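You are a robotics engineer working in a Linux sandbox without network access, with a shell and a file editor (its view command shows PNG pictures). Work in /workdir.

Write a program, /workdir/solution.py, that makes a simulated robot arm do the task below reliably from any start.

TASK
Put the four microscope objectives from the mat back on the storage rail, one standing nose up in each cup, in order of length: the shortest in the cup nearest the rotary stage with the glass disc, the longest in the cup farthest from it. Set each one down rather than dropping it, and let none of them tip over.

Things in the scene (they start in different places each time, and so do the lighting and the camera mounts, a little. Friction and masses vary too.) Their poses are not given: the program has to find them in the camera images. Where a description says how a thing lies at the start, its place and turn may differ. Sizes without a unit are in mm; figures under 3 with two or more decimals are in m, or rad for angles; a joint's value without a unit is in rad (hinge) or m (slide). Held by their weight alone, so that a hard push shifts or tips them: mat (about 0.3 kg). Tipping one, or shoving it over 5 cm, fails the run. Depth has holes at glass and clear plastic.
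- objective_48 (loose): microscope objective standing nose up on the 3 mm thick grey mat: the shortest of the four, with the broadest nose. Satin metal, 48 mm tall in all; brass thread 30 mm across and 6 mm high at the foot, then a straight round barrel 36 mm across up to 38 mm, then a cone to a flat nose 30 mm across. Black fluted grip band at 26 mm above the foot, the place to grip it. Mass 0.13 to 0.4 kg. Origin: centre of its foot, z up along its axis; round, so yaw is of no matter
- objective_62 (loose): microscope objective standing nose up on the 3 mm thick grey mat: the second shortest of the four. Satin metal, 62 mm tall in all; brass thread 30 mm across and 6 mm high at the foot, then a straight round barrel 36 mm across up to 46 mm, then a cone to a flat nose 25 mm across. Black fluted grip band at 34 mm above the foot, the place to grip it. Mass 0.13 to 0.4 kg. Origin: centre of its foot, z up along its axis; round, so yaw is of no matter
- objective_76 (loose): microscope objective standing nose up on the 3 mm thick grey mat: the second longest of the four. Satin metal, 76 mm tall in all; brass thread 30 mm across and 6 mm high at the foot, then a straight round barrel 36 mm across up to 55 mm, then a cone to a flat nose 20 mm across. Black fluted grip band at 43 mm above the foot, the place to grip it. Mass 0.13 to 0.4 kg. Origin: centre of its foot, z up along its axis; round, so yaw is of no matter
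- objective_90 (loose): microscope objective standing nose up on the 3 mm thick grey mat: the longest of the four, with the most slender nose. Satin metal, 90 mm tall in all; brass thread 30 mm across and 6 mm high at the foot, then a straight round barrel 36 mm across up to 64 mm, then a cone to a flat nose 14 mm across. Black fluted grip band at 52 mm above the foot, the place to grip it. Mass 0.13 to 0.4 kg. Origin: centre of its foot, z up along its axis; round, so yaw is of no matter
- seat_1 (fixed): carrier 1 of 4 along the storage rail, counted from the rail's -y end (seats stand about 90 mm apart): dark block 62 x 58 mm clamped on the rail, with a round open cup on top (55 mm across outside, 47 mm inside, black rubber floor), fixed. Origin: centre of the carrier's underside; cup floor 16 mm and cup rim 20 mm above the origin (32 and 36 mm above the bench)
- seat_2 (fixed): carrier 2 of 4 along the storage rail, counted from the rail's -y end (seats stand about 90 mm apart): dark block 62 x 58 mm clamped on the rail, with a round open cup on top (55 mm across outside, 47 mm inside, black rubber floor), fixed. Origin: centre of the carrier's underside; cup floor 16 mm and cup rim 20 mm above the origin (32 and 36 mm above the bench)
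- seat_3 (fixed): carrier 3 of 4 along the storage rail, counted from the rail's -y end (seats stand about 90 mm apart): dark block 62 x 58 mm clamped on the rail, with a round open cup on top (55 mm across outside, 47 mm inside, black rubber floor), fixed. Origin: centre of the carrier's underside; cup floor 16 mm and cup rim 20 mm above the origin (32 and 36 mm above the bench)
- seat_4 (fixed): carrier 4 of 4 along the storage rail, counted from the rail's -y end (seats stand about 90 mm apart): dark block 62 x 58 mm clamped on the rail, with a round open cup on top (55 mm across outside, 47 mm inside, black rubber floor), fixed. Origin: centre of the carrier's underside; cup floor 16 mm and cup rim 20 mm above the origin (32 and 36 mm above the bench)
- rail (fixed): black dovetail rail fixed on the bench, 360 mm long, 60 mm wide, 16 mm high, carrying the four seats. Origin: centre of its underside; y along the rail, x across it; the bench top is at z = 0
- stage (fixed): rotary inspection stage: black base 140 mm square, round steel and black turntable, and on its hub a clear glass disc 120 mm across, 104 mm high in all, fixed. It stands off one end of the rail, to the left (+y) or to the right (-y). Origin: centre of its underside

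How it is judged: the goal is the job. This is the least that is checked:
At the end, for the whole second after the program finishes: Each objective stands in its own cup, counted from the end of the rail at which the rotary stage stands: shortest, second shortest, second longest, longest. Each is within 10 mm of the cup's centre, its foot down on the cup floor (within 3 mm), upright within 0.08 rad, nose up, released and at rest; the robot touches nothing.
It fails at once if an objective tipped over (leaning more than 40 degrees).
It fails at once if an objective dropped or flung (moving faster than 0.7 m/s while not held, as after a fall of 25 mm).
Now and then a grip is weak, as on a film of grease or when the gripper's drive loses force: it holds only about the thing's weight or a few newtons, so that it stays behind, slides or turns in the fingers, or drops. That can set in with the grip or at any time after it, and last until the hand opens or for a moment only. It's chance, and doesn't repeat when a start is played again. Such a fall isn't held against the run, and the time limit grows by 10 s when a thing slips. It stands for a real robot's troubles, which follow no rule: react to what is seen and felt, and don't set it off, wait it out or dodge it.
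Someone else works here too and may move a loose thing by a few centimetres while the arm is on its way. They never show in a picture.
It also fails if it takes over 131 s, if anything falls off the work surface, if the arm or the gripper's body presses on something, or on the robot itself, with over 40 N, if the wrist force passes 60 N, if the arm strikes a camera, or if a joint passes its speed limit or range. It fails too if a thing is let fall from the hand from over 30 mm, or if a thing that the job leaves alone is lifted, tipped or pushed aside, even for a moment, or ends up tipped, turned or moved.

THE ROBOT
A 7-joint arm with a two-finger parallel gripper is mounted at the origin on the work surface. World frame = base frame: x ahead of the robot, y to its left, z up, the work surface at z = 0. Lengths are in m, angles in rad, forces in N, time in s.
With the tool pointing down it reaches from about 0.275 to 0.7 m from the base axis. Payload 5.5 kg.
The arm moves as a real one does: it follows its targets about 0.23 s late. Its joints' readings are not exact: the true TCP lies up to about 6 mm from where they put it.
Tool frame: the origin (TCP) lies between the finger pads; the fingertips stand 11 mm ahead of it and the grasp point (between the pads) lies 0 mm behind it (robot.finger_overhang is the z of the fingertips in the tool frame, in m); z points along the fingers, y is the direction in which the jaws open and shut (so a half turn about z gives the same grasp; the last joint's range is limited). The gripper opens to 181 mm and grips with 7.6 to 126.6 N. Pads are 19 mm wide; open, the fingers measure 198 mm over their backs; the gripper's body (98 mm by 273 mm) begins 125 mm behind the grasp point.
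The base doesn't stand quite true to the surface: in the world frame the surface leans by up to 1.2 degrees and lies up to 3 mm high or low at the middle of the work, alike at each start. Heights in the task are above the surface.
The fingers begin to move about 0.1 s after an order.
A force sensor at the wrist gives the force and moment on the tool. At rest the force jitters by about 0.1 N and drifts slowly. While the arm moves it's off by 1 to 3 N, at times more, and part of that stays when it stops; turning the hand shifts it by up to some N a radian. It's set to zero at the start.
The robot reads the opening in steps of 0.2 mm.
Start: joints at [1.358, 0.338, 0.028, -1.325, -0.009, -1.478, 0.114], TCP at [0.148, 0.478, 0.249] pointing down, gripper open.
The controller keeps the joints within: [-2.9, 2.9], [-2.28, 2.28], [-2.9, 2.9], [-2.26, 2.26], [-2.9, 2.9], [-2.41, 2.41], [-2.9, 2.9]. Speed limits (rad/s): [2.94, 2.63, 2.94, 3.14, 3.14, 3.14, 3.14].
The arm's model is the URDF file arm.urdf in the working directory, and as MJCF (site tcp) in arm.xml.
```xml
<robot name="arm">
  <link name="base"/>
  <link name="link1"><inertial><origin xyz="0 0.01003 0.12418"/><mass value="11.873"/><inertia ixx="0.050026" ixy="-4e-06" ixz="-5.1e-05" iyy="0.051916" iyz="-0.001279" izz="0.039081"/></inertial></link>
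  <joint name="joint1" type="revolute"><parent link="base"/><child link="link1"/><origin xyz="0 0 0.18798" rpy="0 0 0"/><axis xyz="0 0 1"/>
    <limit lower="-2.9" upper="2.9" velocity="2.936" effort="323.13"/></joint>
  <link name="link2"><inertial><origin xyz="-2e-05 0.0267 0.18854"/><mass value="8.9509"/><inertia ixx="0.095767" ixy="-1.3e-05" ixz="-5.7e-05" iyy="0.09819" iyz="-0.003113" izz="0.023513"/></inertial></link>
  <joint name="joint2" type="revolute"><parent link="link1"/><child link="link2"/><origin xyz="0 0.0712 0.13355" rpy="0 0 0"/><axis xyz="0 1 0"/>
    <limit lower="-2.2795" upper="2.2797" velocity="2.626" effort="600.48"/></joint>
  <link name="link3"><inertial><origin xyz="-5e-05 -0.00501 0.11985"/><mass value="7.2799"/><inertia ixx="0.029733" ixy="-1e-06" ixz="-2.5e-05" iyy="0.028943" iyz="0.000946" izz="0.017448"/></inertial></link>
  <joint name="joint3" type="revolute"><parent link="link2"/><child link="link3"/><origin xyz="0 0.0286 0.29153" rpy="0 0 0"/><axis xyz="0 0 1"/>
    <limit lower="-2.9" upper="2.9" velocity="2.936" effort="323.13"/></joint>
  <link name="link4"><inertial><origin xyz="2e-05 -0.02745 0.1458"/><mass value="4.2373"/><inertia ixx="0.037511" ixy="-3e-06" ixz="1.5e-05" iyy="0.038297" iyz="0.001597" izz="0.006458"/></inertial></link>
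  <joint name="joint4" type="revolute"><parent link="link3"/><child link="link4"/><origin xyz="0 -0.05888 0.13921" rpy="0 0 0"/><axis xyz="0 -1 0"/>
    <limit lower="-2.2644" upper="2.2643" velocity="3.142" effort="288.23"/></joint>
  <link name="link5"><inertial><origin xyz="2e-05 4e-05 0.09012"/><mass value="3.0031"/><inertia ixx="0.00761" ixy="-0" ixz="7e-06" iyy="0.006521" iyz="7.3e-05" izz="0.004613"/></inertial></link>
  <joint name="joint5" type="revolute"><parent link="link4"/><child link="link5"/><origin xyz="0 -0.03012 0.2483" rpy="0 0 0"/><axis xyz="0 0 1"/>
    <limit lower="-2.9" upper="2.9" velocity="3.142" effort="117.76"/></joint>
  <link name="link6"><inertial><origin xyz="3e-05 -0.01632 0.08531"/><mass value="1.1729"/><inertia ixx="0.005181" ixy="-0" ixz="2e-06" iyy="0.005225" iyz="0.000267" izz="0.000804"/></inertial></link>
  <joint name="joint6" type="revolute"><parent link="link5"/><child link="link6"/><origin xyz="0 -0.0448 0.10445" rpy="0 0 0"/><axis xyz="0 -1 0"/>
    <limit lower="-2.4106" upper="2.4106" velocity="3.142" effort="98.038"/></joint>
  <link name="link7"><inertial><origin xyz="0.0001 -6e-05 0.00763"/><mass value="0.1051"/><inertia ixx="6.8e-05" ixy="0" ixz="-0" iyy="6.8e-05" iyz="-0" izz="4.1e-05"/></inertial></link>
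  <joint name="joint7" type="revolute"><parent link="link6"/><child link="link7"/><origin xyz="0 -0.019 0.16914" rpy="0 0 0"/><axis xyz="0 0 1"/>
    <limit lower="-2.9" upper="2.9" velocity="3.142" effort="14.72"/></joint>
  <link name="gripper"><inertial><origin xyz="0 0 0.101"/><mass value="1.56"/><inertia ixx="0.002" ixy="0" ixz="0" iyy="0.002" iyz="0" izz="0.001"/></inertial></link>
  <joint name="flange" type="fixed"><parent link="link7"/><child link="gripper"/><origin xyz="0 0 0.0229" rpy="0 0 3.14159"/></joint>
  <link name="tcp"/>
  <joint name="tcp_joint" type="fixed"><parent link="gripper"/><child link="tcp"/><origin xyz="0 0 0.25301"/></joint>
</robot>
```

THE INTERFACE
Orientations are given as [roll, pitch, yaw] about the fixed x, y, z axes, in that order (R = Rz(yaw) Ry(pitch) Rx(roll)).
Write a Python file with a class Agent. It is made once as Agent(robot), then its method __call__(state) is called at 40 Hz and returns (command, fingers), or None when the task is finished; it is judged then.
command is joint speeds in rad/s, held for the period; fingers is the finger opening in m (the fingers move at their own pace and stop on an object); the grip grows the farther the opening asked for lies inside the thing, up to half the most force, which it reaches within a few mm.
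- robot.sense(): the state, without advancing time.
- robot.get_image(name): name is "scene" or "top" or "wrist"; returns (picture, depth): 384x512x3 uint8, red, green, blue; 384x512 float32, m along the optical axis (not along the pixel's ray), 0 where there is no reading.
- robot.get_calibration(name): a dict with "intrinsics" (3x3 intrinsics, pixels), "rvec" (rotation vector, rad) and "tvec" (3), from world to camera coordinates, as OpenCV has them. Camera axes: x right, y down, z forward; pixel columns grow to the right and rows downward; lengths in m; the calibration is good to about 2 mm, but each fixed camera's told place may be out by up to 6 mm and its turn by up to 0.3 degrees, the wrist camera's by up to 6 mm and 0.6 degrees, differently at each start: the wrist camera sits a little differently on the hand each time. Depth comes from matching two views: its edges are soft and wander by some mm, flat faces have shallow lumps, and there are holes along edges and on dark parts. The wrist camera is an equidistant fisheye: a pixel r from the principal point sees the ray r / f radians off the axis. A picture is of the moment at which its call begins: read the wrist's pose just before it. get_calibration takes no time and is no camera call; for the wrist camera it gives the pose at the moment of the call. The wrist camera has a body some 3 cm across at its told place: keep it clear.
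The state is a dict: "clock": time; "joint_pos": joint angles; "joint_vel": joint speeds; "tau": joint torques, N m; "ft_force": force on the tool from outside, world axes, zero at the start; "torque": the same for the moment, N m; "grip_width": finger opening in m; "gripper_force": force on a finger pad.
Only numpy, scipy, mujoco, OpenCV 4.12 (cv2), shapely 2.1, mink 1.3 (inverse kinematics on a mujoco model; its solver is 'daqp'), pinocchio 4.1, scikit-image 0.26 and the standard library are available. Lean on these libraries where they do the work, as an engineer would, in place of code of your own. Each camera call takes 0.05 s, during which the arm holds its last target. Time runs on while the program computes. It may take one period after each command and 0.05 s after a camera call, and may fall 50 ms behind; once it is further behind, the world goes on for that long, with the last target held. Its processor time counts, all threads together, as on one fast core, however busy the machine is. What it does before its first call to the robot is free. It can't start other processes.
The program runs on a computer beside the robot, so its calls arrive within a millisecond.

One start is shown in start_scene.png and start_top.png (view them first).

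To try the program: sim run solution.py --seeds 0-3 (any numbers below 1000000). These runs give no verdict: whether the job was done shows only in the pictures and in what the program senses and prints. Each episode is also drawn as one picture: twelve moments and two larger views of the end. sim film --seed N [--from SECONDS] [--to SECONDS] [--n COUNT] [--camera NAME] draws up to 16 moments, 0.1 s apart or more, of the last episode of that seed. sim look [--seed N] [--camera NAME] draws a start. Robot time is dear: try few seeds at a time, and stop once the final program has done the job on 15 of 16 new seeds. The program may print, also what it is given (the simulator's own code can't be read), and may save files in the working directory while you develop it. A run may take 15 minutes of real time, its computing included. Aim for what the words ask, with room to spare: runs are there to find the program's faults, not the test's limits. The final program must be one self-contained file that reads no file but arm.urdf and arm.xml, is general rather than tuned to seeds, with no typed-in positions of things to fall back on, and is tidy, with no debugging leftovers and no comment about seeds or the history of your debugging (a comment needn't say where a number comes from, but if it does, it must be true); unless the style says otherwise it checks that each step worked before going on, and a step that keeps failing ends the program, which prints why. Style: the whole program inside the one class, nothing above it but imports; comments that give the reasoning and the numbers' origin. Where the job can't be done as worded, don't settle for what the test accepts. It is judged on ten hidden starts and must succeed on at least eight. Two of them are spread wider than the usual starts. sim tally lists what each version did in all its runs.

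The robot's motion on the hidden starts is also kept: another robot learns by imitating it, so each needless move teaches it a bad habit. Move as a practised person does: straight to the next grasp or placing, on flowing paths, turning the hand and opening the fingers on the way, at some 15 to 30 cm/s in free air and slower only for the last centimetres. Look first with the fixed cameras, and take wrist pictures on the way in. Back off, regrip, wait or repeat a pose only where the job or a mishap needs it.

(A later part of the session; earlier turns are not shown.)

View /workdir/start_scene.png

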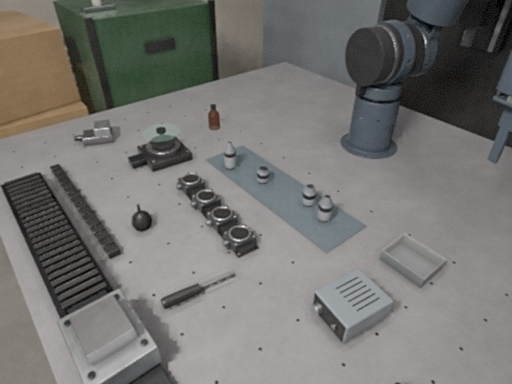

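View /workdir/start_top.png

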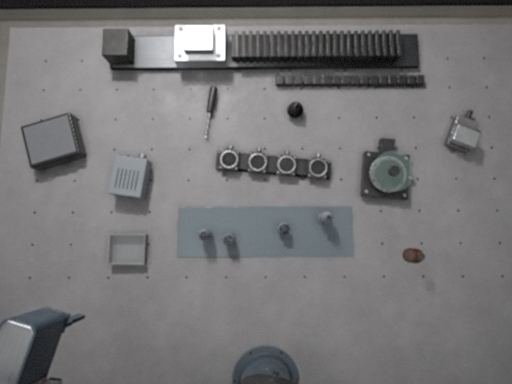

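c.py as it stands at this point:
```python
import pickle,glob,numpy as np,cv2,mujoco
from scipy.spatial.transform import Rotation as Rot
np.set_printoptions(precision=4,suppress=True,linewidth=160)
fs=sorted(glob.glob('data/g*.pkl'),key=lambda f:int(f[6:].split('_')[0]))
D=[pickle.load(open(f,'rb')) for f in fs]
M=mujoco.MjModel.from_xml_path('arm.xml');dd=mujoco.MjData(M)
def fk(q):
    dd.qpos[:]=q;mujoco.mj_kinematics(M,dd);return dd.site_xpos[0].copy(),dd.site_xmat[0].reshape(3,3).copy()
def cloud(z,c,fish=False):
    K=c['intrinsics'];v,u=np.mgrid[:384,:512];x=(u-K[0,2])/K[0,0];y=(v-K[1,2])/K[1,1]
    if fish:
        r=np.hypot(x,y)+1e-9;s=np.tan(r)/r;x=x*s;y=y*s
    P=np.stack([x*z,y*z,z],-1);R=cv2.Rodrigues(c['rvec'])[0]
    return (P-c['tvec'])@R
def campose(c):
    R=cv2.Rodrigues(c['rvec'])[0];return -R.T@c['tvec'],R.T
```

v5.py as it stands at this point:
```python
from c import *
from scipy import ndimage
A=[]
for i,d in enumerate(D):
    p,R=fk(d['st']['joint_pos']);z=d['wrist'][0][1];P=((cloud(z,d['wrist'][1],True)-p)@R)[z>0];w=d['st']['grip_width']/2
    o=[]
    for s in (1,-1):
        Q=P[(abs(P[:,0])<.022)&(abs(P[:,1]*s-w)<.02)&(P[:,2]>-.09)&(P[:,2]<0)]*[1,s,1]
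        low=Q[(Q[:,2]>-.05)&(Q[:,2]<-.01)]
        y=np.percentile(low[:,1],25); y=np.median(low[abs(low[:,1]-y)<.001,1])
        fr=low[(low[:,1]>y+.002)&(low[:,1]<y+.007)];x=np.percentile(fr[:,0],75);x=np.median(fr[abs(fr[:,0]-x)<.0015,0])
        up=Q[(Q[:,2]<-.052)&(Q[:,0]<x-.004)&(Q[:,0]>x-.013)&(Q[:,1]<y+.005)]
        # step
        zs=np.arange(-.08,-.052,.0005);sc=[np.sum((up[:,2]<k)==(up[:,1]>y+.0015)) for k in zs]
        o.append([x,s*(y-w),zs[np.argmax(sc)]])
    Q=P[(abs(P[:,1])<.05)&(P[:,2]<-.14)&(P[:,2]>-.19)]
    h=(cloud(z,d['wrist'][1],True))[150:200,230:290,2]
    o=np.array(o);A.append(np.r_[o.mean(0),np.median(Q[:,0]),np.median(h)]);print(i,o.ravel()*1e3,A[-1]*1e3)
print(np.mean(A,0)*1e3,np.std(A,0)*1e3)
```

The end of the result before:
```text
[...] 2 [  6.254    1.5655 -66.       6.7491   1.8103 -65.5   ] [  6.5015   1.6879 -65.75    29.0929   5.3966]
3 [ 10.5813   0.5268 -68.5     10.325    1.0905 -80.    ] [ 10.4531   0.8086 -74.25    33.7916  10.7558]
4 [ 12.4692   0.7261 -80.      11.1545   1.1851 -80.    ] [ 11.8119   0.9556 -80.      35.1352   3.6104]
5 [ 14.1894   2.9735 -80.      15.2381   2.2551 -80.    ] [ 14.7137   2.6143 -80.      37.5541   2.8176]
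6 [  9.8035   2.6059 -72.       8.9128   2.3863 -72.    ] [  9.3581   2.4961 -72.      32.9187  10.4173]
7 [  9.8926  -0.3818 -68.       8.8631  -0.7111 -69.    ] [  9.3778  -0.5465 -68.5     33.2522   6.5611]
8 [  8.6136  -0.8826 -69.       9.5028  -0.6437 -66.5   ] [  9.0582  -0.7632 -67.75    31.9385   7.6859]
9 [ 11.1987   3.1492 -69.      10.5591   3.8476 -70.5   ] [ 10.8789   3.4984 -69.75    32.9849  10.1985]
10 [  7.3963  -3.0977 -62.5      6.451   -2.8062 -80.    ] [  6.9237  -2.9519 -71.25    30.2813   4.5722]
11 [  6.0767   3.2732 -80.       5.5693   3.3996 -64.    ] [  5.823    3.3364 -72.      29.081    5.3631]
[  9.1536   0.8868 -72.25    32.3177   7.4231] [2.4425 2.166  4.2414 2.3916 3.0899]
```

```bash
cd /workdir; python - <<'E'
import re
s=open('v5.py').read()
a=s.index("        up=");b=s.index("    Q=P[(abs(P[:,1])<.05)")
s=s[:a]+"""        face=Q[(abs(Q[:,1]-y)<.0015)&(abs(Q[:,0]-x+.008)<.007)]
        o.append([x,s*(y-w),np.percentile(face[:,2],2)])
"""+s[b:]
open('v5.py','w').write(s)
E
python v5.py
```

```text
0 [  7.5253   1.8212 -70.2157   7.0097   3.1925 -71.5668] [  7.2675   2.5068 -70.8913  30.5816  13.1165]
1 [  7.8155  -2.9579 -68.1589   7.537   -3.0436 -70.4272] [  7.6763  -3.0008 -69.2931  31.201    8.5822]
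2 [  6.254    1.5655 -65.7872   6.7491   1.8103 -65.9034] [  6.5015   1.6879 -65.8453  29.0929   5.3966]
3 [ 10.5813   0.5268 -68.445   10.325    1.0905 -70.345 ] [ 10.4531   0.8086 -69.395   33.7916  10.7558]
4 [ 12.4692   0.7261 -61.7686  11.1545   1.1851 -61.9343] [ 11.8119   0.9556 -61.8515  35.1352   3.6104]
5 [ 14.1894   2.9735 -60.8157  15.2381   2.2551 -61.0126] [ 14.7137   2.6143 -60.9142  37.5541   2.8176]
6 [  9.8035   2.6059 -70.8225   8.9128   2.3863 -72.142 ] [  9.3581   2.4961 -71.4823  32.9187  10.4173]
7 [  9.8926  -0.3818 -67.2381   8.8631  -0.7111 -67.2587] [  9.3778  -0.5465 -67.2484  33.2522   6.5611]
8 [  8.6136  -0.8826 -71.688    9.5028  -0.6437 -66.1851] [  9.0582  -0.7632 -68.9365  31.9385   7.6859]
9 [ 11.1987   3.1492 -70.402   10.5591   3.8476 -68.9862] [ 10.8789   3.4984 -69.6941  32.9849  10.1985]
10 [  7.3963  -3.0977 -63.6052   6.451   -2.8062 -65.0791] [  6.9237  -2.9519 -64.3421  30.2813   4.5722]
11 [  6.0767   3.2732 -72.2471   5.5693   3.3996 -64.1453] [  5.823    3.3364 -68.1962  29.081    5.3631]
[  9.1536   0.8868 -67.3408  32.3177   7.4231] [2.4425 2.166  3.2822 2.3916 3.0899]
```

```bash
cd /workdir; cat > solution.py <<'E'
import itertools
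from collections import deque
from types import SimpleNamespace

import cv2
import mink
import mujoco
import numpy as np
from scipy import ndimage
from scipy.optimize import least_squares
from scipy.spatial.transform import Rotation


class Agent:
    """Puts four microscope objectives into the cups of a rail, in order of length.

    The top camera gives the layout. The wrist camera, calibrated against the fingers, refines
    it on the way in, so errors of the joints and of the camera mounts cancel where it matters.
    The job is a generator that yields once per control period. The hand's pose
    (x, y, z, yaw) is a sum of overlapping smooth strokes: lifting, crossing and lowering flow
    into each other, and a correction is just one more stroke.
    """

    class Failure(Exception):
        """The job can't go on; the text says why."""

    # From the task description (m, s).
    DT = 1 / 40
    LAG = 0.23
    SHAPES = (  # length, top of the barrel, radius of the nose, height of the grip band
        (0.048, 0.038, 0.0150, 0.026),
        (0.062, 0.046, 0.0125, 0.034),
        (0.076, 0.055, 0.0100, 0.043),
        (0.090, 0.064, 0.0070, 0.052))
    BARREL = 0.018
    MAT = 0.003
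    CUP_FLOOR, CUP_RIM = 0.032, 0.036
    CUP_INNER, CUP_OUTER = 0.0235, 0.0275
    CARRIER = 0.043                  # half the diagonal of the 62 x 58 mm block
    STAGE_RADIUS, STAGE_TOP = 0.1, 0.104  # half the diagonal of its base; its height
    PAD_HALF = 0.0095

    # Measured on this robot.
    PAD_LENGTH = 0.067               # from the TCP back to the pad's upper end, in wrist pictures
    HAND_ROW = 265                   # below this row the wrist camera sees only the gripper
    GRIP = 0.0345                    # asked for on the 36 mm barrel this gives about 37 N
    EMPTY = 0.0349                   # a held barrel keeps the fingers over 35.1 mm apart

    # Chosen.
    OPEN = 0.064                     # 14 mm of play each side, yet slim between neighbours
    SPEED, TURN_RATE = 0.28, 1.3     # m/s and rad/s in free air
    RAMP = 0.45                      # s to reach or lose that speed
    CREEP = 0.010                    # m/s at touchdown: contact is stiff, about 12 N/mm
    ATTEMPTS = 4                     # per objective

    def __init__(self, robot):
        model = mujoco.MjModel.from_xml_path("arm.xml")
        self.measured = mink.Configuration(model)
        self.target = mink.Configuration(model)
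        self.reach = mink.FrameTask("tcp", "site", position_cost=1.0, orientation_cost=0.3)
        # The spare degree of freedom keeps the elbow up: joints 3 and 5 are drawn to zero.
        self.posture = mink.PostureTask(model, cost=[0, 0, 2e-3, 0, 2e-3, 0, 0], gain=0.02)
        self.posture.set_target(np.zeros(7))
        # 2 rad/s is three quarters of the slowest joint's limit.
        self.limits = [mink.ConfigurationLimit(model, min_distance_from_limits=0.05),
                       mink.VelocityLimit(model, {f"joint{i}": 2.0 for i in range(1, 8)})]
        self.robot = robot
        self.tips = robot.finger_overhang
        self.rays = {}
        self.eye_error = np.zeros(3)
        self.forces = deque(maxlen=12)
        self.strokes = []
        self.time = 0.0              # advances with commands only, as the arm's target does
        self.opening = self.OPEN
        self.script = self.job()

    def __call__(self, state):
        self.state = state
        self.forces.append(state["ft_force"])
        try:
            next(self.script)
        except StopIteration:
            return None
        except self.Failure as why:
            print(f"Stopped: {why}")
            return None
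        self.time += self.DT
        return self.joint_speeds(), self.opening

    # ------------------------------------------------------------------ the job

    def job(self):
        self.target.update(self.state["joint_pos"])
        place, turn = self.tcp()
        self.goal = np.r_[place, np.arctan2(turn[1, 0], turn[0, 0])]
        self.calibrate_wrist()
        self.survey()
        while todo := [item for item in self.items if not self.seated(item)]:
            item = self.choose(todo)
            item.attempts += 1
            if item.attempts > self.ATTEMPTS:
                raise self.Failure(f"{item.name} is not in its cup after {self.ATTEMPTS} tries")
            if not (yield from self.pick(item)):
                yield from self.search(item)
            elif not (yield from self.carry(item)):
                print(f"{item.name} slipped from the fingers")
                yield from self.search(item)
            else:
                yield from self.withdraw(item)
        yield from self.settle()
        print("All four objectives stand in their cups")

    def seated(self, item):
        """The 30 mm foot has 8.5 mm of play in the cup: farther out it would be on the rim."""
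        return np.linalg.norm(item.foot[:2] - item.cup.floor[:2]) < 0.007

    def choose(self, todo):
        """The first objective of the order with the least travel, climbing counted heavily."""
        def effort(order):
            feet = {item.name: item.foot for item in self.items}
            here, total = self.goal[:2], 0.0
            for item in order:
                start, end = feet.pop(item.name), item.cup.floor
                line = np.linspace(start[:2], end[:2], 20)
                tops = [feet[o.name][2] + o.length - end[2] for o in self.items if o is not item
                        and np.linalg.norm(line - feet[o.name][:2], axis=1).min() < 0.06]
                total += np.linalg.norm(start[:2] - here) + 6 * max(tops, default=0.0)
                feet[item.name], here = end, end[:2]
            return total
        return min(itertools.permutations(todo), key=effort)[0]

    def grasp_pose(self, item, yaw=None):
        """The TCP on the grip band, turned (unless told how) to keep clear of the neighbours."""
        place = item.foot + [0, 0, item.band]
        if yaw is None:
            # Within a quarter turn of straight ahead the camera is on the rail's side of the hand.
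            yaws = np.radians(np.arange(-100, 101, 2))
            poses = np.c_[np.tile(place, (len(yaws), 1)), yaws]
            others = self.obstacles(but=item)
            gaps = self.gaps(poses, others[others[:, 3] > place[2] - self.tips - 0.005], self.OPEN)
            way = item.cup.floor - item.foot
            off_course = np.abs(yaws - np.arctan2(way[1], way[0]))
            # Room comes first, then a view of the cup while carrying, then the least turning.
            cost = (200 * np.maximum(0.025 - gaps.min(axis=1, initial=1.0), 0)
                    + 2 * np.maximum(off_course - 0.9, 0) + np.abs(yaws - self.goal[3]))
            yaw = yaws[cost.argmin()]
        return np.r_[place, yaw]

    def pick(self, item):
        """Go to the objective and grip it. False if it isn't there or can't be held."""
        self.opening = self.OPEN
        aim = self.grasp_pose(item)
        for _ in range(self.ATTEMPTS):
            arrival = self.travel(aim, item)
            # One picture as it comes into view, one while the fingertips can still stop above
            # the nose and one as they pass it: someone may move it at any time.
            moments = [max(arrival - 0.1, self.time), self.finish() - 0.1]
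            if arrival - self.time > 1.2:
                moments.insert(0, arrival - 0.6)
            seen = False
            for moment in moments:
                yield from self.wait(moment)
                seen = item.name in self.look()
                fresh = self.grasp_pose(item, aim[3])
                if np.linalg.norm(fresh[:2] - aim[:2]) > (0.02 if self.time < arrival - 0.4 else 0.01):
                    break
                aim = fresh
                self.stroke(aim - self.goal, max(0.25, min(0.6, self.finish() - self.time)))
            else:
                break
            self.brake()
            aim = self.grasp_pose(item)
        else:
            return False
        if not seen:
            return False
        # The fingers take 0.3 s to reach the barrel, by when the last millimetres are gone.
        yield from self.until(lambda: np.linalg.norm(self.tcp()[0] - aim[:3]) < 0.005, 1.5)
        self.opening = self.GRIP
        yield from self.until(lambda: self.state["gripper_force"] > 15 or self.empty(), 0.9)
        return not self.empty() and self.state["grip_width"] < 2 * self.BARREL + 0.003

    def empty(self):
        return self.state["grip_width"] < self.EMPTY

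    def carry(self, item):
        """Take the gripped objective to its cup and set it down. False if it is lost."""
        item.hold = np.array([0, 0, item.band])      # its foot in the tool frame

        def above_cup():
            foot = self.orientation(self.goal) @ item.hold
            return np.r_[item.cup.floor - foot + [0, 0, 0.003], self.goal[3]]

        arrival = self.travel(above_cup(), item, held=True)
        for moment in (self.time + 0.65, arrival - 0.05):
            if (yield from self.wait(moment, self.empty)):
                return False
            self.look(held=item)
            self.stroke(above_cup() - self.goal, max(0.25, min(0.6, self.finish() - self.time)))

        # Creep on until the floor is felt. It takes the weight, 1.3 N at least, and then some.
        def landed():
            return (self.tcp()[0][2] < floor + 0.006
                    and self.forces[-1][2] - np.median(self.forces, axis=0)[2] > 2.5)

        floor = self.goal[2] - 0.003
        self.stroke([0, 0, -0.012, 0], 0.012 / self.CREEP, self.finish() - 0.2, ramp=0.05)
        yield from self.wait(self.finish() + 2 * self.LAG, lambda: landed() or self.empty())
        if self.empty():
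            return False
        # The target runs ahead of the arm: take back what it has gained, or the arm presses on.
        self.halt()
        self.stroke([0, 0, self.tcp()[0][2] - self.goal[2], 0], 0.05)
        item.foot = self.tcp()[0] + self.tcp()[1] @ item.hold
        return True

    def withdraw(self, item):
        """Let go and rise past the nose, checking on the way that it stands in its cup."""
        self.opening = self.OPEN
        yield from self.until(lambda: self.state["grip_width"] > 2 * self.BARREL + 0.001, 0.6)
        seen = item.name in self.look()
        if not seen:
            yield from self.search(item)
        elif all(self.seated(other) for other in self.items):
            self.rise(item.foot[2] + item.length + self.tips + 0.03)
            yield from self.wait(self.finish())
            if item.name not in self.look():
                yield from self.search(item)

    def search(self, item):
        """After a mishap: stop, open, and find the objective again."""
        self.brake()
        self.opening = self.OPEN
        for height in (0.0, 0.19):
            self.rise(height)
            yield from self.settle()
            if item.name in self.look(reach=0.3):
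                return
        raise self.Failure(f"{item.name} is nowhere to be seen standing")

    # ------------------------------------------------------------------ motion

    def tcp(self, state=None):
        self.measured.update((state or self.state)["joint_pos"])
        frame = self.measured.get_transform_frame_to_world("tcp", "site")
        return frame.translation(), frame.rotation().as_matrix()

    @staticmethod
    def orientation(pose):
        return Rotation.from_euler("xyz", [np.pi, 0, pose[3]]).as_matrix()

    @staticmethod
    def progress(t, duration, ramp):
        """From 0 to 1 at a steady speed, with half-cosine ramps of speed at both ends."""
        ramp = min(ramp, duration / 2)

        def run_up(s):
            r = np.clip(s, 0, ramp)
            return r / 2 - ramp / (2 * np.pi) * np.sin(np.pi * r / ramp) + np.maximum(s - ramp, 0)
        t = np.clip(t, 0, duration)
        return (run_up(t) - run_up(t - duration + ramp)) / (duration - ramp)

    def duration(self, distance, angle=0.0):
        """Time for a stroke; a short one accelerates no harder than a long one."""
        steady = max(abs(distance) / self.SPEED, abs(angle) / self.TURN_RATE)
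        return max(steady + self.RAMP if steady > self.RAMP else 2 * np.sqrt(steady * self.RAMP), 0.1)

    def stroke(self, change, duration, start=None, ramp=RAMP):
        change = np.asarray(change, float)
        self.strokes.append((change, self.time if start is None else start, duration, ramp))
        self.goal = self.goal + change

    def pose(self, t):
        return self.goal - sum(change * (1 - self.progress(t - start, duration, ramp))
                               for change, start, duration, ramp in self.strokes)

    def finish(self):
        return max([self.time] + [start + duration for _, start, duration, _ in self.strokes])

    def halt(self):
        self.goal, self.strokes = self.pose(self.time), []

    def brake(self, duration=0.2):
        """Drop the plan and come to rest, by the second half of a stroke at the present speed."""
        speed = (self.pose(self.time) - self.pose(self.time - self.DT)) / self.DT
        self.halt()
        self.goal = self.goal - speed * duration / 2
        self.stroke(speed * duration, 2 * duration, self.time - duration)

    def rise(self, height):
        climb = height - self.goal[2]
        if climb > 0:
            self.stroke([0, 0, climb, 0], self.duration(climb))

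    def joint_speeds(self):
        pose = self.pose(self.time)
        self.strokes = [s for s in self.strokes if s[1] + s[2] > self.time - self.DT]
        self.reach.set_target(mink.SE3.from_rotation_and_translation(
            mink.SO3.from_matrix(self.orientation(pose)), pose[:3]))
        speeds = mink.solve_ik(self.target, [self.reach, self.posture], self.DT, "daqp",
                               damping=2e-5, limits=self.limits)
        self.target.integrate_inplace(speeds, self.DT)
        return speeds

    def wait(self, moment, event=lambda: False):
        """Let the strokes run until the moment; True if the event came first."""
        while self.time < moment:
            if event():
                return True
            yield
        return False

    def until(self, event, timeout):
        return (yield from self.wait(self.time + timeout, event))

    def settle(self):
        yield from self.wait(self.finish() + self.LAG)

    def obstacles(self, but=None):
        """Everything near the work as upright cylinders: rows of x, y, radius, top."""
        rows = [[*o.foot[:2], self.BARREL, o.foot[2] + o.length] for o in self.items if o is not but]
        rows += [[*cup.floor[:2], self.CARRIER, cup.floor[2] + self.CUP_RIM - self.CUP_FLOOR]
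                 for cup in self.cups]
        return np.r_[rows, self.clutter]

    def gaps(self, poses, obstacles, opening):
        """Level distance, per pose and obstacle, from the box that holds both fingers."""
        dx, dy = np.moveaxis(obstacles[None, :, :2] - poses[:, None, :2], 2, 0)
        cos, sin = np.cos(poses[:, 3:4]), np.sin(poses[:, 3:4])
        # A finger is 19 mm wide and 8.5 mm thick at the tip, and a few mm more farther up.
        return np.hypot(np.maximum(np.abs(cos * dx + sin * dy) - 0.012, 0),
                        np.maximum(np.abs(cos * dy - sin * dx) - opening / 2 - 0.011, 0)) - obstacles[:, 2]

    def travel(self, end, item, held=False):
        """Plan up, across and down to the end pose, as low and as overlapped as is safe.

        Returns the moment at which the hand is over the end."""
        start = self.goal
        across = (end - start) * [1, 1, 0, 1]
        length = np.linalg.norm(across[:2])
        crossing = self.duration(length, across[3])
        t = np.linspace(0, crossing, 60)
        done = self.progress(t, crossing, self.RAMP)
        poses = start + np.outer(done, across)

        # How high the TCP must be at each point of the way.
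        things = self.obstacles(but=item if held else None)
        parts = [(self.gaps(poses, things, self.opening), self.tips)]
        if held:
            centres = np.linalg.norm(things[None, :, :2] - poses[:, None, :2], axis=2)
            parts.append((centres - things[:, 2] - self.BARREL, item.hold[2]))
        need = np.full(len(t), -np.inf)
        for gaps, hang in parts:
            clear = things[:, 3] + hang + 0.012
            margin = np.full(len(things), 0.02)
            counts = np.ones(gaps.shape, bool)
            for row, height, away in ((0, start[2], done), (-1, end[2], 1 - done)):
                # What the hand stands beside at either end gets a smaller margin, and what it
                # stands around or on counts only from 6 mm away.
                low = clear > height
                margin = np.where(low & (gaps[row] > 0), np.minimum(margin, 0.6 * gaps[row]), margin)
                counts &= ~np.outer(away * length < 0.006, low & (gaps[row] <= 0))
            need = np.maximum(need, np.where(counts & (gaps < margin), clear, -np.inf).max(axis=1))

        cruise = max(start[2], end[2], need.max() + (0.006 if held else 0.015))
        climb, drop = cruise - start[2], cruise - end[2]
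        climbing, dropping = self.duration(climb), self.duration(1.3 * drop)
        shifts = np.arange(0, 4, self.DT)[:, None]
        fits = start[2] + climb * self.progress(t + shifts, climbing, self.RAMP) >= need
        leave = self.time + shifts[fits.all(axis=1).argmax(), 0]
        fits = cruise - drop * self.progress(t - shifts, dropping, self.RAMP) >= need
        lower = max(leave + shifts[fits.all(axis=1).argmax(), 0], leave + crossing - dropping + 0.1,
                    self.time + climbing / 2)
        self.stroke([0, 0, climb, 0], climbing)
        self.stroke(across, crossing, leave)
        self.stroke([0, 0, -drop, 0], dropping, lower)
        return leave + crossing

    # ------------------------------------------------------------------ pictures

    def snap(self, name):
        """A picture with its world points (NaN without depth) and the poses it was taken from."""
        hand, hand_turn = self.tcp(self.robot.sense())
        told = self.robot.get_calibration(name)
        colour, depth = self.robot.get_image(name)
        view = SimpleNamespace(fisheye=name == "wrist", hand=hand, hand_turn=hand_turn,
                               matrix=told["intrinsics"], turn=cv2.Rodrigues(told["rvec"])[0])
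        view.eye = -view.turn.T @ told["tvec"]
        if view.fisheye:
            view.eye -= hand_turn @ self.eye_error
            colour, depth = colour[:self.HAND_ROW], depth[:self.HAND_ROW]
        if name not in self.rays:
            pixels = np.indices(depth.shape)[::-1].transpose(1, 2, 0)
            flat = (pixels - view.matrix[:2, 2]) / view.matrix[0, 0]
            if view.fisheye:
                angle = np.maximum(np.linalg.norm(flat, axis=2, keepdims=True), 1e-9)
                flat *= np.tan(angle) / angle
            self.rays[name] = np.dstack([flat, np.ones(depth.shape)]).astype(np.float32)
        view.colour = colour
        view.points = cv2.transform(self.rays[name] * np.where(depth > 0, depth, np.nan)[..., None],
                                    np.c_[view.turn.T, view.eye])
        return view

    @staticmethod
    def plan_view(view, image, xs, ys, height):
        """The image laid on a grid of the world, at the given height; NaN outside the picture."""
        x, y = np.meshgrid(xs, ys, indexing="ij")
        local = (np.dstack([x, y, height(x, y)]) - view.eye) @ view.turn.T
        flat = local[..., :2] / local[..., 2:]
        if view.fisheye:
            slope = np.maximum(np.linalg.norm(flat, axis=2, keepdims=True), 1e-9)
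            flat *= np.arctan(slope) / slope
        pixels = (flat * view.matrix[0, 0] + view.matrix[:2, 2]).astype(np.float32)
        return cv2.remap(image.astype(np.float32), pixels, None, cv2.INTER_NEAREST
                         if image.dtype == bool else cv2.INTER_LINEAR, borderValue=0)

    @staticmethod
    def find_bench(view, centre, radius):
        """Fit the bench's plane near the centre; leaves it and the heights above it in the view."""
        points = view.points[::5, ::5].reshape(-1, 3)
        points = points[(np.linalg.norm(points[:, :2] - centre, axis=1) < radius)
                        & (np.abs(points[:, 2]) < 0.03)]
        terms = np.c_[points[:, :2], np.ones(len(points))]
        plane = np.array([0, 0, np.median(points[:, 2])])
        for tolerance in (0.012, 0.006, 0.004, 0.003):
            near = np.abs(points[:, 2] - terms @ plane) < tolerance
            plane = np.linalg.lstsq(terms[near], points[near, 2], rcond=None)[0]
        view.bench = lambda x, y: plane[0] * x + plane[1] * y + plane[2]
        view.height = view.points @ np.float32([-plane[0], -plane[1], 1]) - np.float32(plane[2])

    def calibrate_wrist(self):
        """Find the error in the wrist camera's told place from where it sees the open fingers."""
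        half = self.state["grip_width"] / 2
        view = self.snap("wrist")
        points = (view.points[self.HAND_ROW // 2:].reshape(-1, 3) - view.hand) @ view.hand_turn
        errors = []
        for side in (1, -1):
            x, y, z = points[(np.abs(points[:, 0]) < 0.022) & (np.abs(side * points[:, 1] - half) < 0.02)
                             & (points[:, 2] > -0.09) & (points[:, 2] < 0)].T
            y = side * y
            middle = (z > -0.05) & (z < -0.01)
            if middle.sum() < 50:
                raise self.Failure("the wrist camera doesn't see the fingers")
            # The pad's face gives y, the finger's flank gives x, and the pad's upper end gives z.
            face = np.median(y[middle & (np.abs(y - np.percentile(y[middle], 25)) < 0.001)])
            flank = x[middle & (y > face + 0.002) & (y < face + 0.007)]
            flank = np.median(flank[flank > np.percentile(flank, 75) - 0.0015])
            upper = np.percentile(z[(np.abs(y - face) < 0.0015) & (np.abs(x - flank + 0.008) < 0.007)], 2)
            errors.append([flank - self.PAD_HALF, side * (face - half), upper + self.PAD_LENGTH])
        self.eye_error = np.mean(errors, axis=0)

    @staticmethod
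    def ring(inner, outer, cell):
        """A kernel that averages over a ring, on a grid of the given cell size."""
        n = int(outer / cell) + 1
        radius = np.hypot(*np.mgrid[-n:n + 1, -n:n + 1]) * cell
        kernel = np.clip(np.minimum(radius - inner if inner else np.inf, outer - radius) / cell + 0.5, 0, 1)
        return (kernel / kernel.sum()).astype(np.float32)

    def cup_scores(self, view, xs, ys, level=0.0):
        """How much each point of a grid looks like a cup: bright rim, black floor, right height."""
        def mean(image, inner, outer):
            return cv2.filter2D(image, -1, self.ring(inner, outer, xs[1] - xs[0]),
                                borderType=cv2.BORDER_CONSTANT)

        def rim(x, y):
            return view.bench(x, y) + self.CUP_RIM + level

        grey = self.plan_view(view, cv2.cvtColor(view.colour, cv2.COLOR_RGB2GRAY), xs, ys, rim)
        # Dark parts have holes in the depth, so only a reading that is off counts against a cup.
        fits = self.plan_view(view, ~(np.abs(view.height - self.CUP_FLOOR) > 0.012), xs, ys, rim)
        bright, dark = mean(grey, self.CUP_INNER, self.CUP_OUTER), mean(grey, 0, self.CUP_INNER - 0.002)
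        return (bright - dark) / (bright + dark + 1) * (mean(fits, 0, self.CUP_OUTER) > 0.92)

    def lumps(self, view, keep):
        """Free-standing things no wider than an objective: (centre, height, points) of each."""
        keep = keep & (view.height > 0.026) & (view.height < 0.135)
        points, heights = view.points[keep], view.height[keep]
        for cup in self.cups:
            carrier = ((np.linalg.norm(points[:, :2] - cup.floor[:2], axis=1) < 0.06)
                       & (heights < self.CUP_RIM + 0.012))
            points, heights = points[~carrier], heights[~carrier]
        if not len(points):
            return []
        # Seen from above, noses are peaks; two can't be nearer than a barrel's width.
        cell = 0.004
        corner = points[:, :2].min(axis=0)
        cells = ((points[:, :2] - corner) / cell).astype(int)
        grid = np.zeros(cells.max(axis=0) + 1, np.float32)
        np.maximum.at(grid, tuple(cells.T), heights)
        grid = cv2.GaussianBlur(grid, (0, 0), 1.5, borderType=cv2.BORDER_CONSTANT)
        found = []
        for peak in np.argwhere((grid == ndimage.maximum_filter(grid, 11)) & (grid > 0.02)):
            distance = np.linalg.norm(points[:, :2] - (corner + (peak + 0.5) * cell), axis=1)
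            top = np.percentile(heights[distance < 0.012], 90) if (distance < 0.012).any() else 0
            body = distance < self.BARREL + 0.007
            upper = body & (heights > top - 0.02)
            if top > 0.038 and upper.sum() >= 15:
                found.append((points[upper, :2].mean(axis=0), top, points[body]))
        return found

    def survey(self):
        """Find the cups, the stage, the objectives and the clutter with the top camera."""
        view = self.snap("top")
        self.find_bench(view, [0.5, 0], 0.5)
        cell = 0.003                 # about one pixel
        xs, ys = np.arange(0.2, 0.9, cell), np.arange(-0.7, 0.7, cell)

        def spot(index):
            return np.array([xs[index[0]], ys[index[1]]])

        scores = self.cup_scores(view, xs, ys)
        peaks = np.argwhere((scores == ndimage.maximum_filter(scores, 15)) & (scores > 0.08))
        peaks = sorted(peaks, key=lambda p: -scores[tuple(p)])[:7]
        for four in itertools.combinations(peaks, 4):
            row = np.array(sorted(map(spot, four), key=lambda p: p[1]))
            # Seats stand about 90 mm apart on a straight rail.
            if np.linalg.norm(row - np.linspace(row[0], row[3], 4), axis=1).max() < 0.025 \
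                    and 0.21 < np.linalg.norm(row[3] - row[0]) < 0.32:
                break
        else:
            raise self.Failure("no row of four cups in the top picture")

        # The stage's glass disc is a round hole in the depth, 120 mm across, about a high hub.
        def at_disc(mask, inner, outer):
            laid = self.plan_view(view, mask, xs, ys, lambda x, y: view.bench(x, y) + 0.1)
            return cv2.filter2D(laid, -1, self.ring(inner, outer, cell))

        disc = at_disc(np.isnan(view.height), 0.025, 0.055) * at_disc(view.height > 0.07, 0, 0.012)
        if disc.max() < 0.4:
            raise self.Failure("no rotary stage in the top picture")
        stage = spot(np.unravel_index(disc.argmax(), disc.shape))
        if np.linalg.norm(stage - row[3]) < np.linalg.norm(stage - row[0]):
            row = row[::-1]
        self.cups = [SimpleNamespace(floor=np.r_[p, view.bench(*p) + self.CUP_FLOOR], seen_from=np.inf)
                     for p in row]

        # The mat is the largest patch of bench level that is bluer than the bench.
        level = np.abs(view.height) < 0.012
        colour = cv2.blur(view.colour.astype(np.float32), (5, 5)) + 1
        blue = np.log(colour[..., 2] / colour[..., 0])
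        patches, _ = ndimage.label(level & (blue > np.median(blue[level]) + 0.08))
        if not patches.any():
            raise self.Failure("no mat in the top picture")
        mat = view.points[patches == np.bincount(patches[patches > 0]).argmax()]
        outline = cv2.convexHull(np.ascontiguousarray(mat[:, :2]))

        def inside(hull, point):
            return cv2.pointPolygonTest(hull, tuple(map(float, point)), True)

        area = cv2.convexHull(np.r_[outline[:, 0], row].astype(np.float32))
        (x0, y0), (x1, y1) = area[:, 0].min(axis=0) - 0.1, area[:, 0].max(axis=0) + 0.1
        x, y = view.points[..., 0], view.points[..., 1]
        around = (x > x0) & (x < x1) & (y > y0) & (y < y1)
        lumps = sorted(self.lumps(view, around), key=lambda lump: -inside(outline, lump[0]))[:4]
        if len(lumps) < 4 or inside(outline, lumps[3][0]) < -0.03:
            raise self.Failure("fewer than four objectives on the mat in the top picture")
        lumps.sort(key=lambda lump: lump[1])
        self.items = [
            SimpleNamespace(name=f"objective_{1000 * length:.0f}", length=length, shoulder=shoulder,
                            nose=nose, band=band, cup=cup, attempts=0,
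                            foot=np.r_[centre, view.bench(*centre) + self.MAT])
            for (length, shoulder, nose, band), cup, (centre, _, _) in zip(self.SHAPES, self.cups, lumps)]

        # Whatever else stands near the work is kept clear of, as posts on a 15 mm grid.
        rest = view.points[around & (view.height > 0.02) & (view.height < 0.15)]
        for centre, radius in [(p, 0.06) for p in row] + [(lump[0], 0.035) for lump in lumps]:
            rest = rest[np.linalg.norm(rest[:, :2] - centre, axis=1) > radius]
        posts, which, counts = np.unique(np.round(rest[:, :2] / 0.015), axis=0,
                                         return_inverse=True, return_counts=True)
        tops = np.zeros(len(posts))
        np.maximum.at(tops, which.ravel(), rest[:, 2])
        self.clutter = np.r_[np.c_[posts * 0.015, np.full(len(posts), 0.011), tops][counts > 4],
                             [[*stage, self.STAGE_RADIUS, view.bench(*stage) + self.STAGE_TOP]]]

    def surface_distance(self, item, points):
        """Signed distance of points, given from the objective's foot, from its surface."""
        radius, height = np.hypot(points[:, 0], points[:, 1]), points[:, 2]
        lean = np.arctan2(self.BARREL - item.nose, item.length - item.shoulder)
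        cone = (radius - self.BARREL) * np.cos(lean) + (height - item.shoulder) * np.sin(lean)
        return np.maximum.reduce([radius - self.BARREL, cone, height - item.length])

    def fit(self, item, points, foot):
        """Fit the objective's shape to points. Returns its foot, or None if they don't match."""
        points = points[::len(points) // 400 + 1].astype(float)
        result = least_squares(lambda p: self.surface_distance(item, points - p), foot,
                               loss="cauchy", f_scale=0.001, x_scale=0.001, xtol=1e-4, max_nfev=12)
        return result.x if np.mean(np.abs(result.fun) < 0.002) > 0.7 else None

    def look(self, held=None, reach=0.09):
        """Take a wrist picture and update what it shows. Returns the objectives found."""
        view = self.snap("wrist")
        self.find_bench(view, view.hand[:2], 0.35)
        local = cv2.transform(view.points, np.c_[view.hand_turn.T, -view.hand_turn.T @ view.hand])
        x, y, z = local[..., 0], np.abs(local[..., 1]), local[..., 2]
        half = self.state["grip_width"] / 2
        if held:
            self.find_cup(view, held.cup)
            self.find_in_hand(held, local[(y < 0.013) & (np.abs(x) < 0.03) & (z > -0.06) & (z < 0.03)])
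            return []
        hand = (z < -0.06) | ((z < 0.03) & (np.abs(x) < 0.018) & (y > half - 0.003) & (y < half + 0.018))
        near = (np.abs(x) < 0.3) & (y < 0.3)
        lumps = self.lumps(view, near & ~hand)
        found = []
        for item in self.items:
            for centre, top, points in sorted(lumps, key=lambda l: np.linalg.norm(l[0] - item.foot[:2])):
                in_cup = any(np.linalg.norm(centre - cup.floor[:2]) < 0.03 for cup in self.cups)
                base = self.CUP_FLOOR if in_cup else self.MAT / 2
                # Lengths differ by 14 mm, so the height tells which one it is.
                if np.linalg.norm(centre - item.foot[:2]) > reach or abs(top - base - item.length) > 0.006:
                    continue
                foot = self.fit(item, points, np.r_[centre, view.bench(*centre) + top - item.length])
                if foot is not None:
                    item.foot = foot
                    found.append(item.name)
                    break
        return found

    def find_in_hand(self, item, points):
        """Update where the foot of the held objective is, in case it has slid."""
        points = points * [1, -1, -1]
        if len(points) > 100:
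            nose = np.percentile(points[:, 2], 97)
            foot = self.fit(item, points, [item.hold[0], 0, nose - item.length])
            if foot is not None:
                item.hold = foot * [1, 0, -1]

    def find_cup(self, view, cup):
        """Update a cup's place if it is in full view, and nearer than when last measured."""
        distance = np.linalg.norm(cup.floor[:2] - view.hand[:2])
        if distance > cup.seen_from:
            return
        offsets = np.arange(-0.055, 0.0551, 0.001)
        xs, ys = cup.floor[0] + offsets, cup.floor[1] + offsets
        scores = self.cup_scores(view, xs, ys)
        if scores.max() < 0.25:
            return
        i, j = np.unravel_index(scores.argmax(), scores.shape)
        points = view.points[np.hypot(view.points[..., 0] - xs[i], view.points[..., 1] - ys[j]) < 0.018]
        if len(points) > 50:
            cup.floor, cup.seen_from = np.array([xs[i], ys[j], np.median(points[:, 2])]), distance
E
cat > off.py <<'E'
from c import *
import time,solution
class Rb:
    finger_overhang=.011
    def __init__(s,d):s.d=d
    def sense(s):return s.d['st']
    def get_image(s,n):return s.d[n][0]
    def get_calibration(s,n):return s.d[n][1]
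for i,d in enumerate(D):
    a=solution.Agent(Rb(d));t=time.process_time();v=a(d['st']);t=time.process_time()-t
    print(i,'%.3f'%t,a.eye_error*1e3,len(a.clutter),a.clutter[-1],v[0].round(3))
    for it in a.items:print('    ',it.name,it.foot,it.cup.floor,np.linalg.norm(it.cup.floor[:2]).round(3),it.attempts)
E
OMP_NUM_THREADS=1 python off.py
```

```text
0 0.467 [-2.2325  2.5068 -3.8913] 45 [0.578  0.413  0.1    0.1087] [ 0.017 -0.039 -0.019 -0.058  0.     0.059  0.002]
     objective_48 [ 0.4772 -0.156   0.0017] [0.686  0.083  0.0324] 0.691 0
     objective_62 [ 0.4215 -0.082   0.0028] [ 0.665  -0.01    0.0314] 0.665 0
     objective_76 [ 0.4474 -0.0208  0.0034] [ 0.644  -0.085   0.0307] 0.65 0
     objective_90 [0.4761 0.0944 0.0045] [ 0.623  -0.175   0.0298] 0.647 1
1 0.488 [-1.8237 -3.0008 -2.293 ] 52 [0.515  0.44   0.1    0.1043] [ 0.017 -0.039 -0.019 -0.058  0.     0.059  0.001]
     objective_48 [ 0.4394 -0.0324 -0.0037] [0.632  0.284  0.0293] 0.693 0
     objective_62 [ 0.4815  0.0409 -0.0027] [0.653  0.203  0.0279] 0.684 0
     objective_76 [ 0.4578 -0.2153 -0.0066] [0.674  0.104  0.0263] 0.682 0
     objective_90 [ 0.3927  0.1512 -0.0006] [0.695  0.023  0.0249] 0.695 1
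2 0.309 [-2.9984  1.6879  1.1547] 56 [0.542  0.419  0.1    0.1078] [ 0.016 -0.039 -0.019 -0.057  0.001  0.058  0.002]
     objective_48 [ 0.4895 -0.1653  0.0007] [0.659  0.185  0.0332] 0.684 0
     objective_62 [ 0.4163 -0.2367 -0.    ] [0.641  0.098  0.0323] 0.648 0
     objective_76 [0.4464 0.0363 0.0029] [0.623  0.008  0.0314] 0.623 0
     objective_90 [0.4033 0.2342 0.005 ] [ 0.605  -0.079   0.0305] 0.61 1
3 0.342 [ 0.9531  0.8086 -2.395 ] 16 [ 0.587  -0.415   0.1     0.1089] [ 0.017 -0.039 -0.019 -0.058  0.     0.059  0.001]
     objective_48 [ 0.4227 -0.0785  0.0109] [ 0.605  -0.262   0.0378] 0.659 1
     objective_62 [0.4747 0.1248 0.0119] [ 0.602  -0.175   0.0384] 0.627 0
     objective_76 [ 0.4338 -0.2323  0.0098] [ 0.599 -0.082  0.039] 0.605 0
     objective_90 [ 0.4708 -0.0037  0.0111] [0.596  0.008  0.0396] 0.596 0
4 0.268 [2.3119 0.9556 5.1485] 67 [ 0.575  -0.376   0.1     0.0915] [ 0.016 -0.039 -0.018 -0.058  0.     0.058  0.   ]
     objective_48 [ 0.4498 -0.1146 -0.0064] [ 0.632  -0.106   0.0217] 0.641 0
     objective_62 [ 0.429  -0.1934 -0.007 ] [ 0.65   -0.016   0.0224] 0.65 0
     objective_76 [ 0.4544 -0.0305 -0.0057] [0.671  0.077  0.0231] 0.675 0
     objective_90 [ 0.411   0.1598 -0.0037] [0.689  0.167  0.0238] 0.709 1
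5 0.246 [5.2138 2.6143 6.0858] 46 [ 0.515  -0.472   0.1     0.1027] [ 0.017 -0.04  -0.018 -0.059  0.     0.059 -0.   ]
     objective_48 [ 0.4788 -0.1598  0.0054] [ 0.599  -0.091   0.0346] 0.606 0
     objective_62 [0.4692 0.1234 0.0087] [0.611  0.005  0.0357] 0.611 0
     objective_76 [ 0.4184 -0.095   0.0064] [0.62   0.092  0.0366] 0.627 0
     objective_90 [ 0.4559 -0.0435  0.0068] [0.629  0.176  0.0375] 0.653 1
6 0.296 [-0.1419  2.4961 -4.4823] 69 [0.518  0.392  0.1    0.1069] [ 0.016 -0.039 -0.018 -0.057  0.001  0.058  0.   ]
     objective_48 [0.4145 0.0839 0.0043] [0.653  0.221  0.0333] 0.689 0
     objective_62 [0.397  0.1846 0.005 ] [0.65   0.14   0.0328] 0.665 1
     objective_76 [ 0.4681 -0.2369  0.002 ] [0.644  0.041  0.0322] 0.645 0
     objective_90 [ 0.4744 -0.1532  0.0026] [ 0.638  -0.043   0.0317] 0.639 0
7 0.298 [-0.1265 -0.5465 -0.2505] 83 [0.515  0.365  0.1    0.1076] [ 0.017 -0.04  -0.019 -0.059  0.     0.06   0.001]
     objective_48 [ 0.4562 -0.1454  0.0018] [0.653 0.23  0.034] 0.692 0
     objective_62 [0.4499 0.0545 0.0037] [0.638  0.137  0.0332] 0.653 0
     objective_76 [0.3941 0.155  0.0048] [0.629  0.047  0.0323] 0.631 1
     objective_90 [ 0.4134 -0.0898  0.0024] [ 0.617  -0.037   0.0315] 0.618 0
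8 0.231 [-0.4418 -0.7632 -1.9365] 29 [0.521  0.467  0.1    0.1085] [ 0.016 -0.039 -0.018 -0.057  0.     0.058  0.   ]
     objective_48 [0.4306 0.0092 0.0031] [0.584  0.212  0.0336] 0.621 0
     objective_62 [0.4207 0.0782 0.0039] [0.596  0.119  0.0325] 0.608 1
     objective_76 [ 0.4805 -0.2069  0.0006] [0.611  0.032  0.0315] 0.612 0
     objective_90 [0.4215 0.1552 0.0047] [ 0.623  -0.058   0.0305] 0.626 0
9 0.296 [ 1.3789  3.4984 -2.6941] 32 [ 0.521 -0.43   0.1    0.098] [ 0.016 -0.038 -0.018 -0.057  0.     0.057  0.   ]
     objective_48 [ 0.4516 -0.1791 -0.0006] [ 0.683  -0.097   0.0286] 0.69 0
     objective_62 [ 0.4445 -0.0774  0.0003] [ 0.674  -0.013   0.0294] 0.674 0
     objective_76 [0.423  0.1361 0.0022] [0.659  0.08   0.0302] 0.664 1
     objective_90 [0.4937 0.0525 0.0013] [0.647 0.17  0.031] 0.669 0
10 0.354 [-2.5764 -2.9519  2.6579] 25 [ 0.536  -0.418   0.1     0.1004] [ 0.017 -0.039 -0.019 -0.058  0.     0.059  0.002]
     objective_48 [ 0.4555 -0.118   0.0039] [ 0.653  -0.22    0.0306] 0.689 0
     objective_62 [0.4156 0.2194 0.0088] [ 0.671  -0.121   0.0319] 0.682 0
     objective_76 [ 0.3976 -0.2196  0.0028] [ 0.686 -0.037  0.033] 0.687 0
     objective_90 [0.4662 0.173  0.0079] [0.704  0.053  0.0342] 0.706 1
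11 0.273 [-3.677   3.3364 -1.1962] 16 [ 0.497 -0.436  0.1    0.1  ] [ 0.017 -0.039 -0.019 -0.058  0.     0.059  0.003]
     objective_48 [0.4309 0.1616 0.0054] [ 0.599  -0.16    0.0299] 0.62 0
     objective_62 [ 0.4531 -0.1717  0.0019] [ 0.62   -0.076   0.0306] 0.625 0
     objective_76 [ 0.4372 -0.0686  0.0031] [0.638  0.005  0.0313] 0.638 0
     objective_90 [0.3936 0.2185 0.0062] [0.662 0.095 0.032] 0.669 1
```

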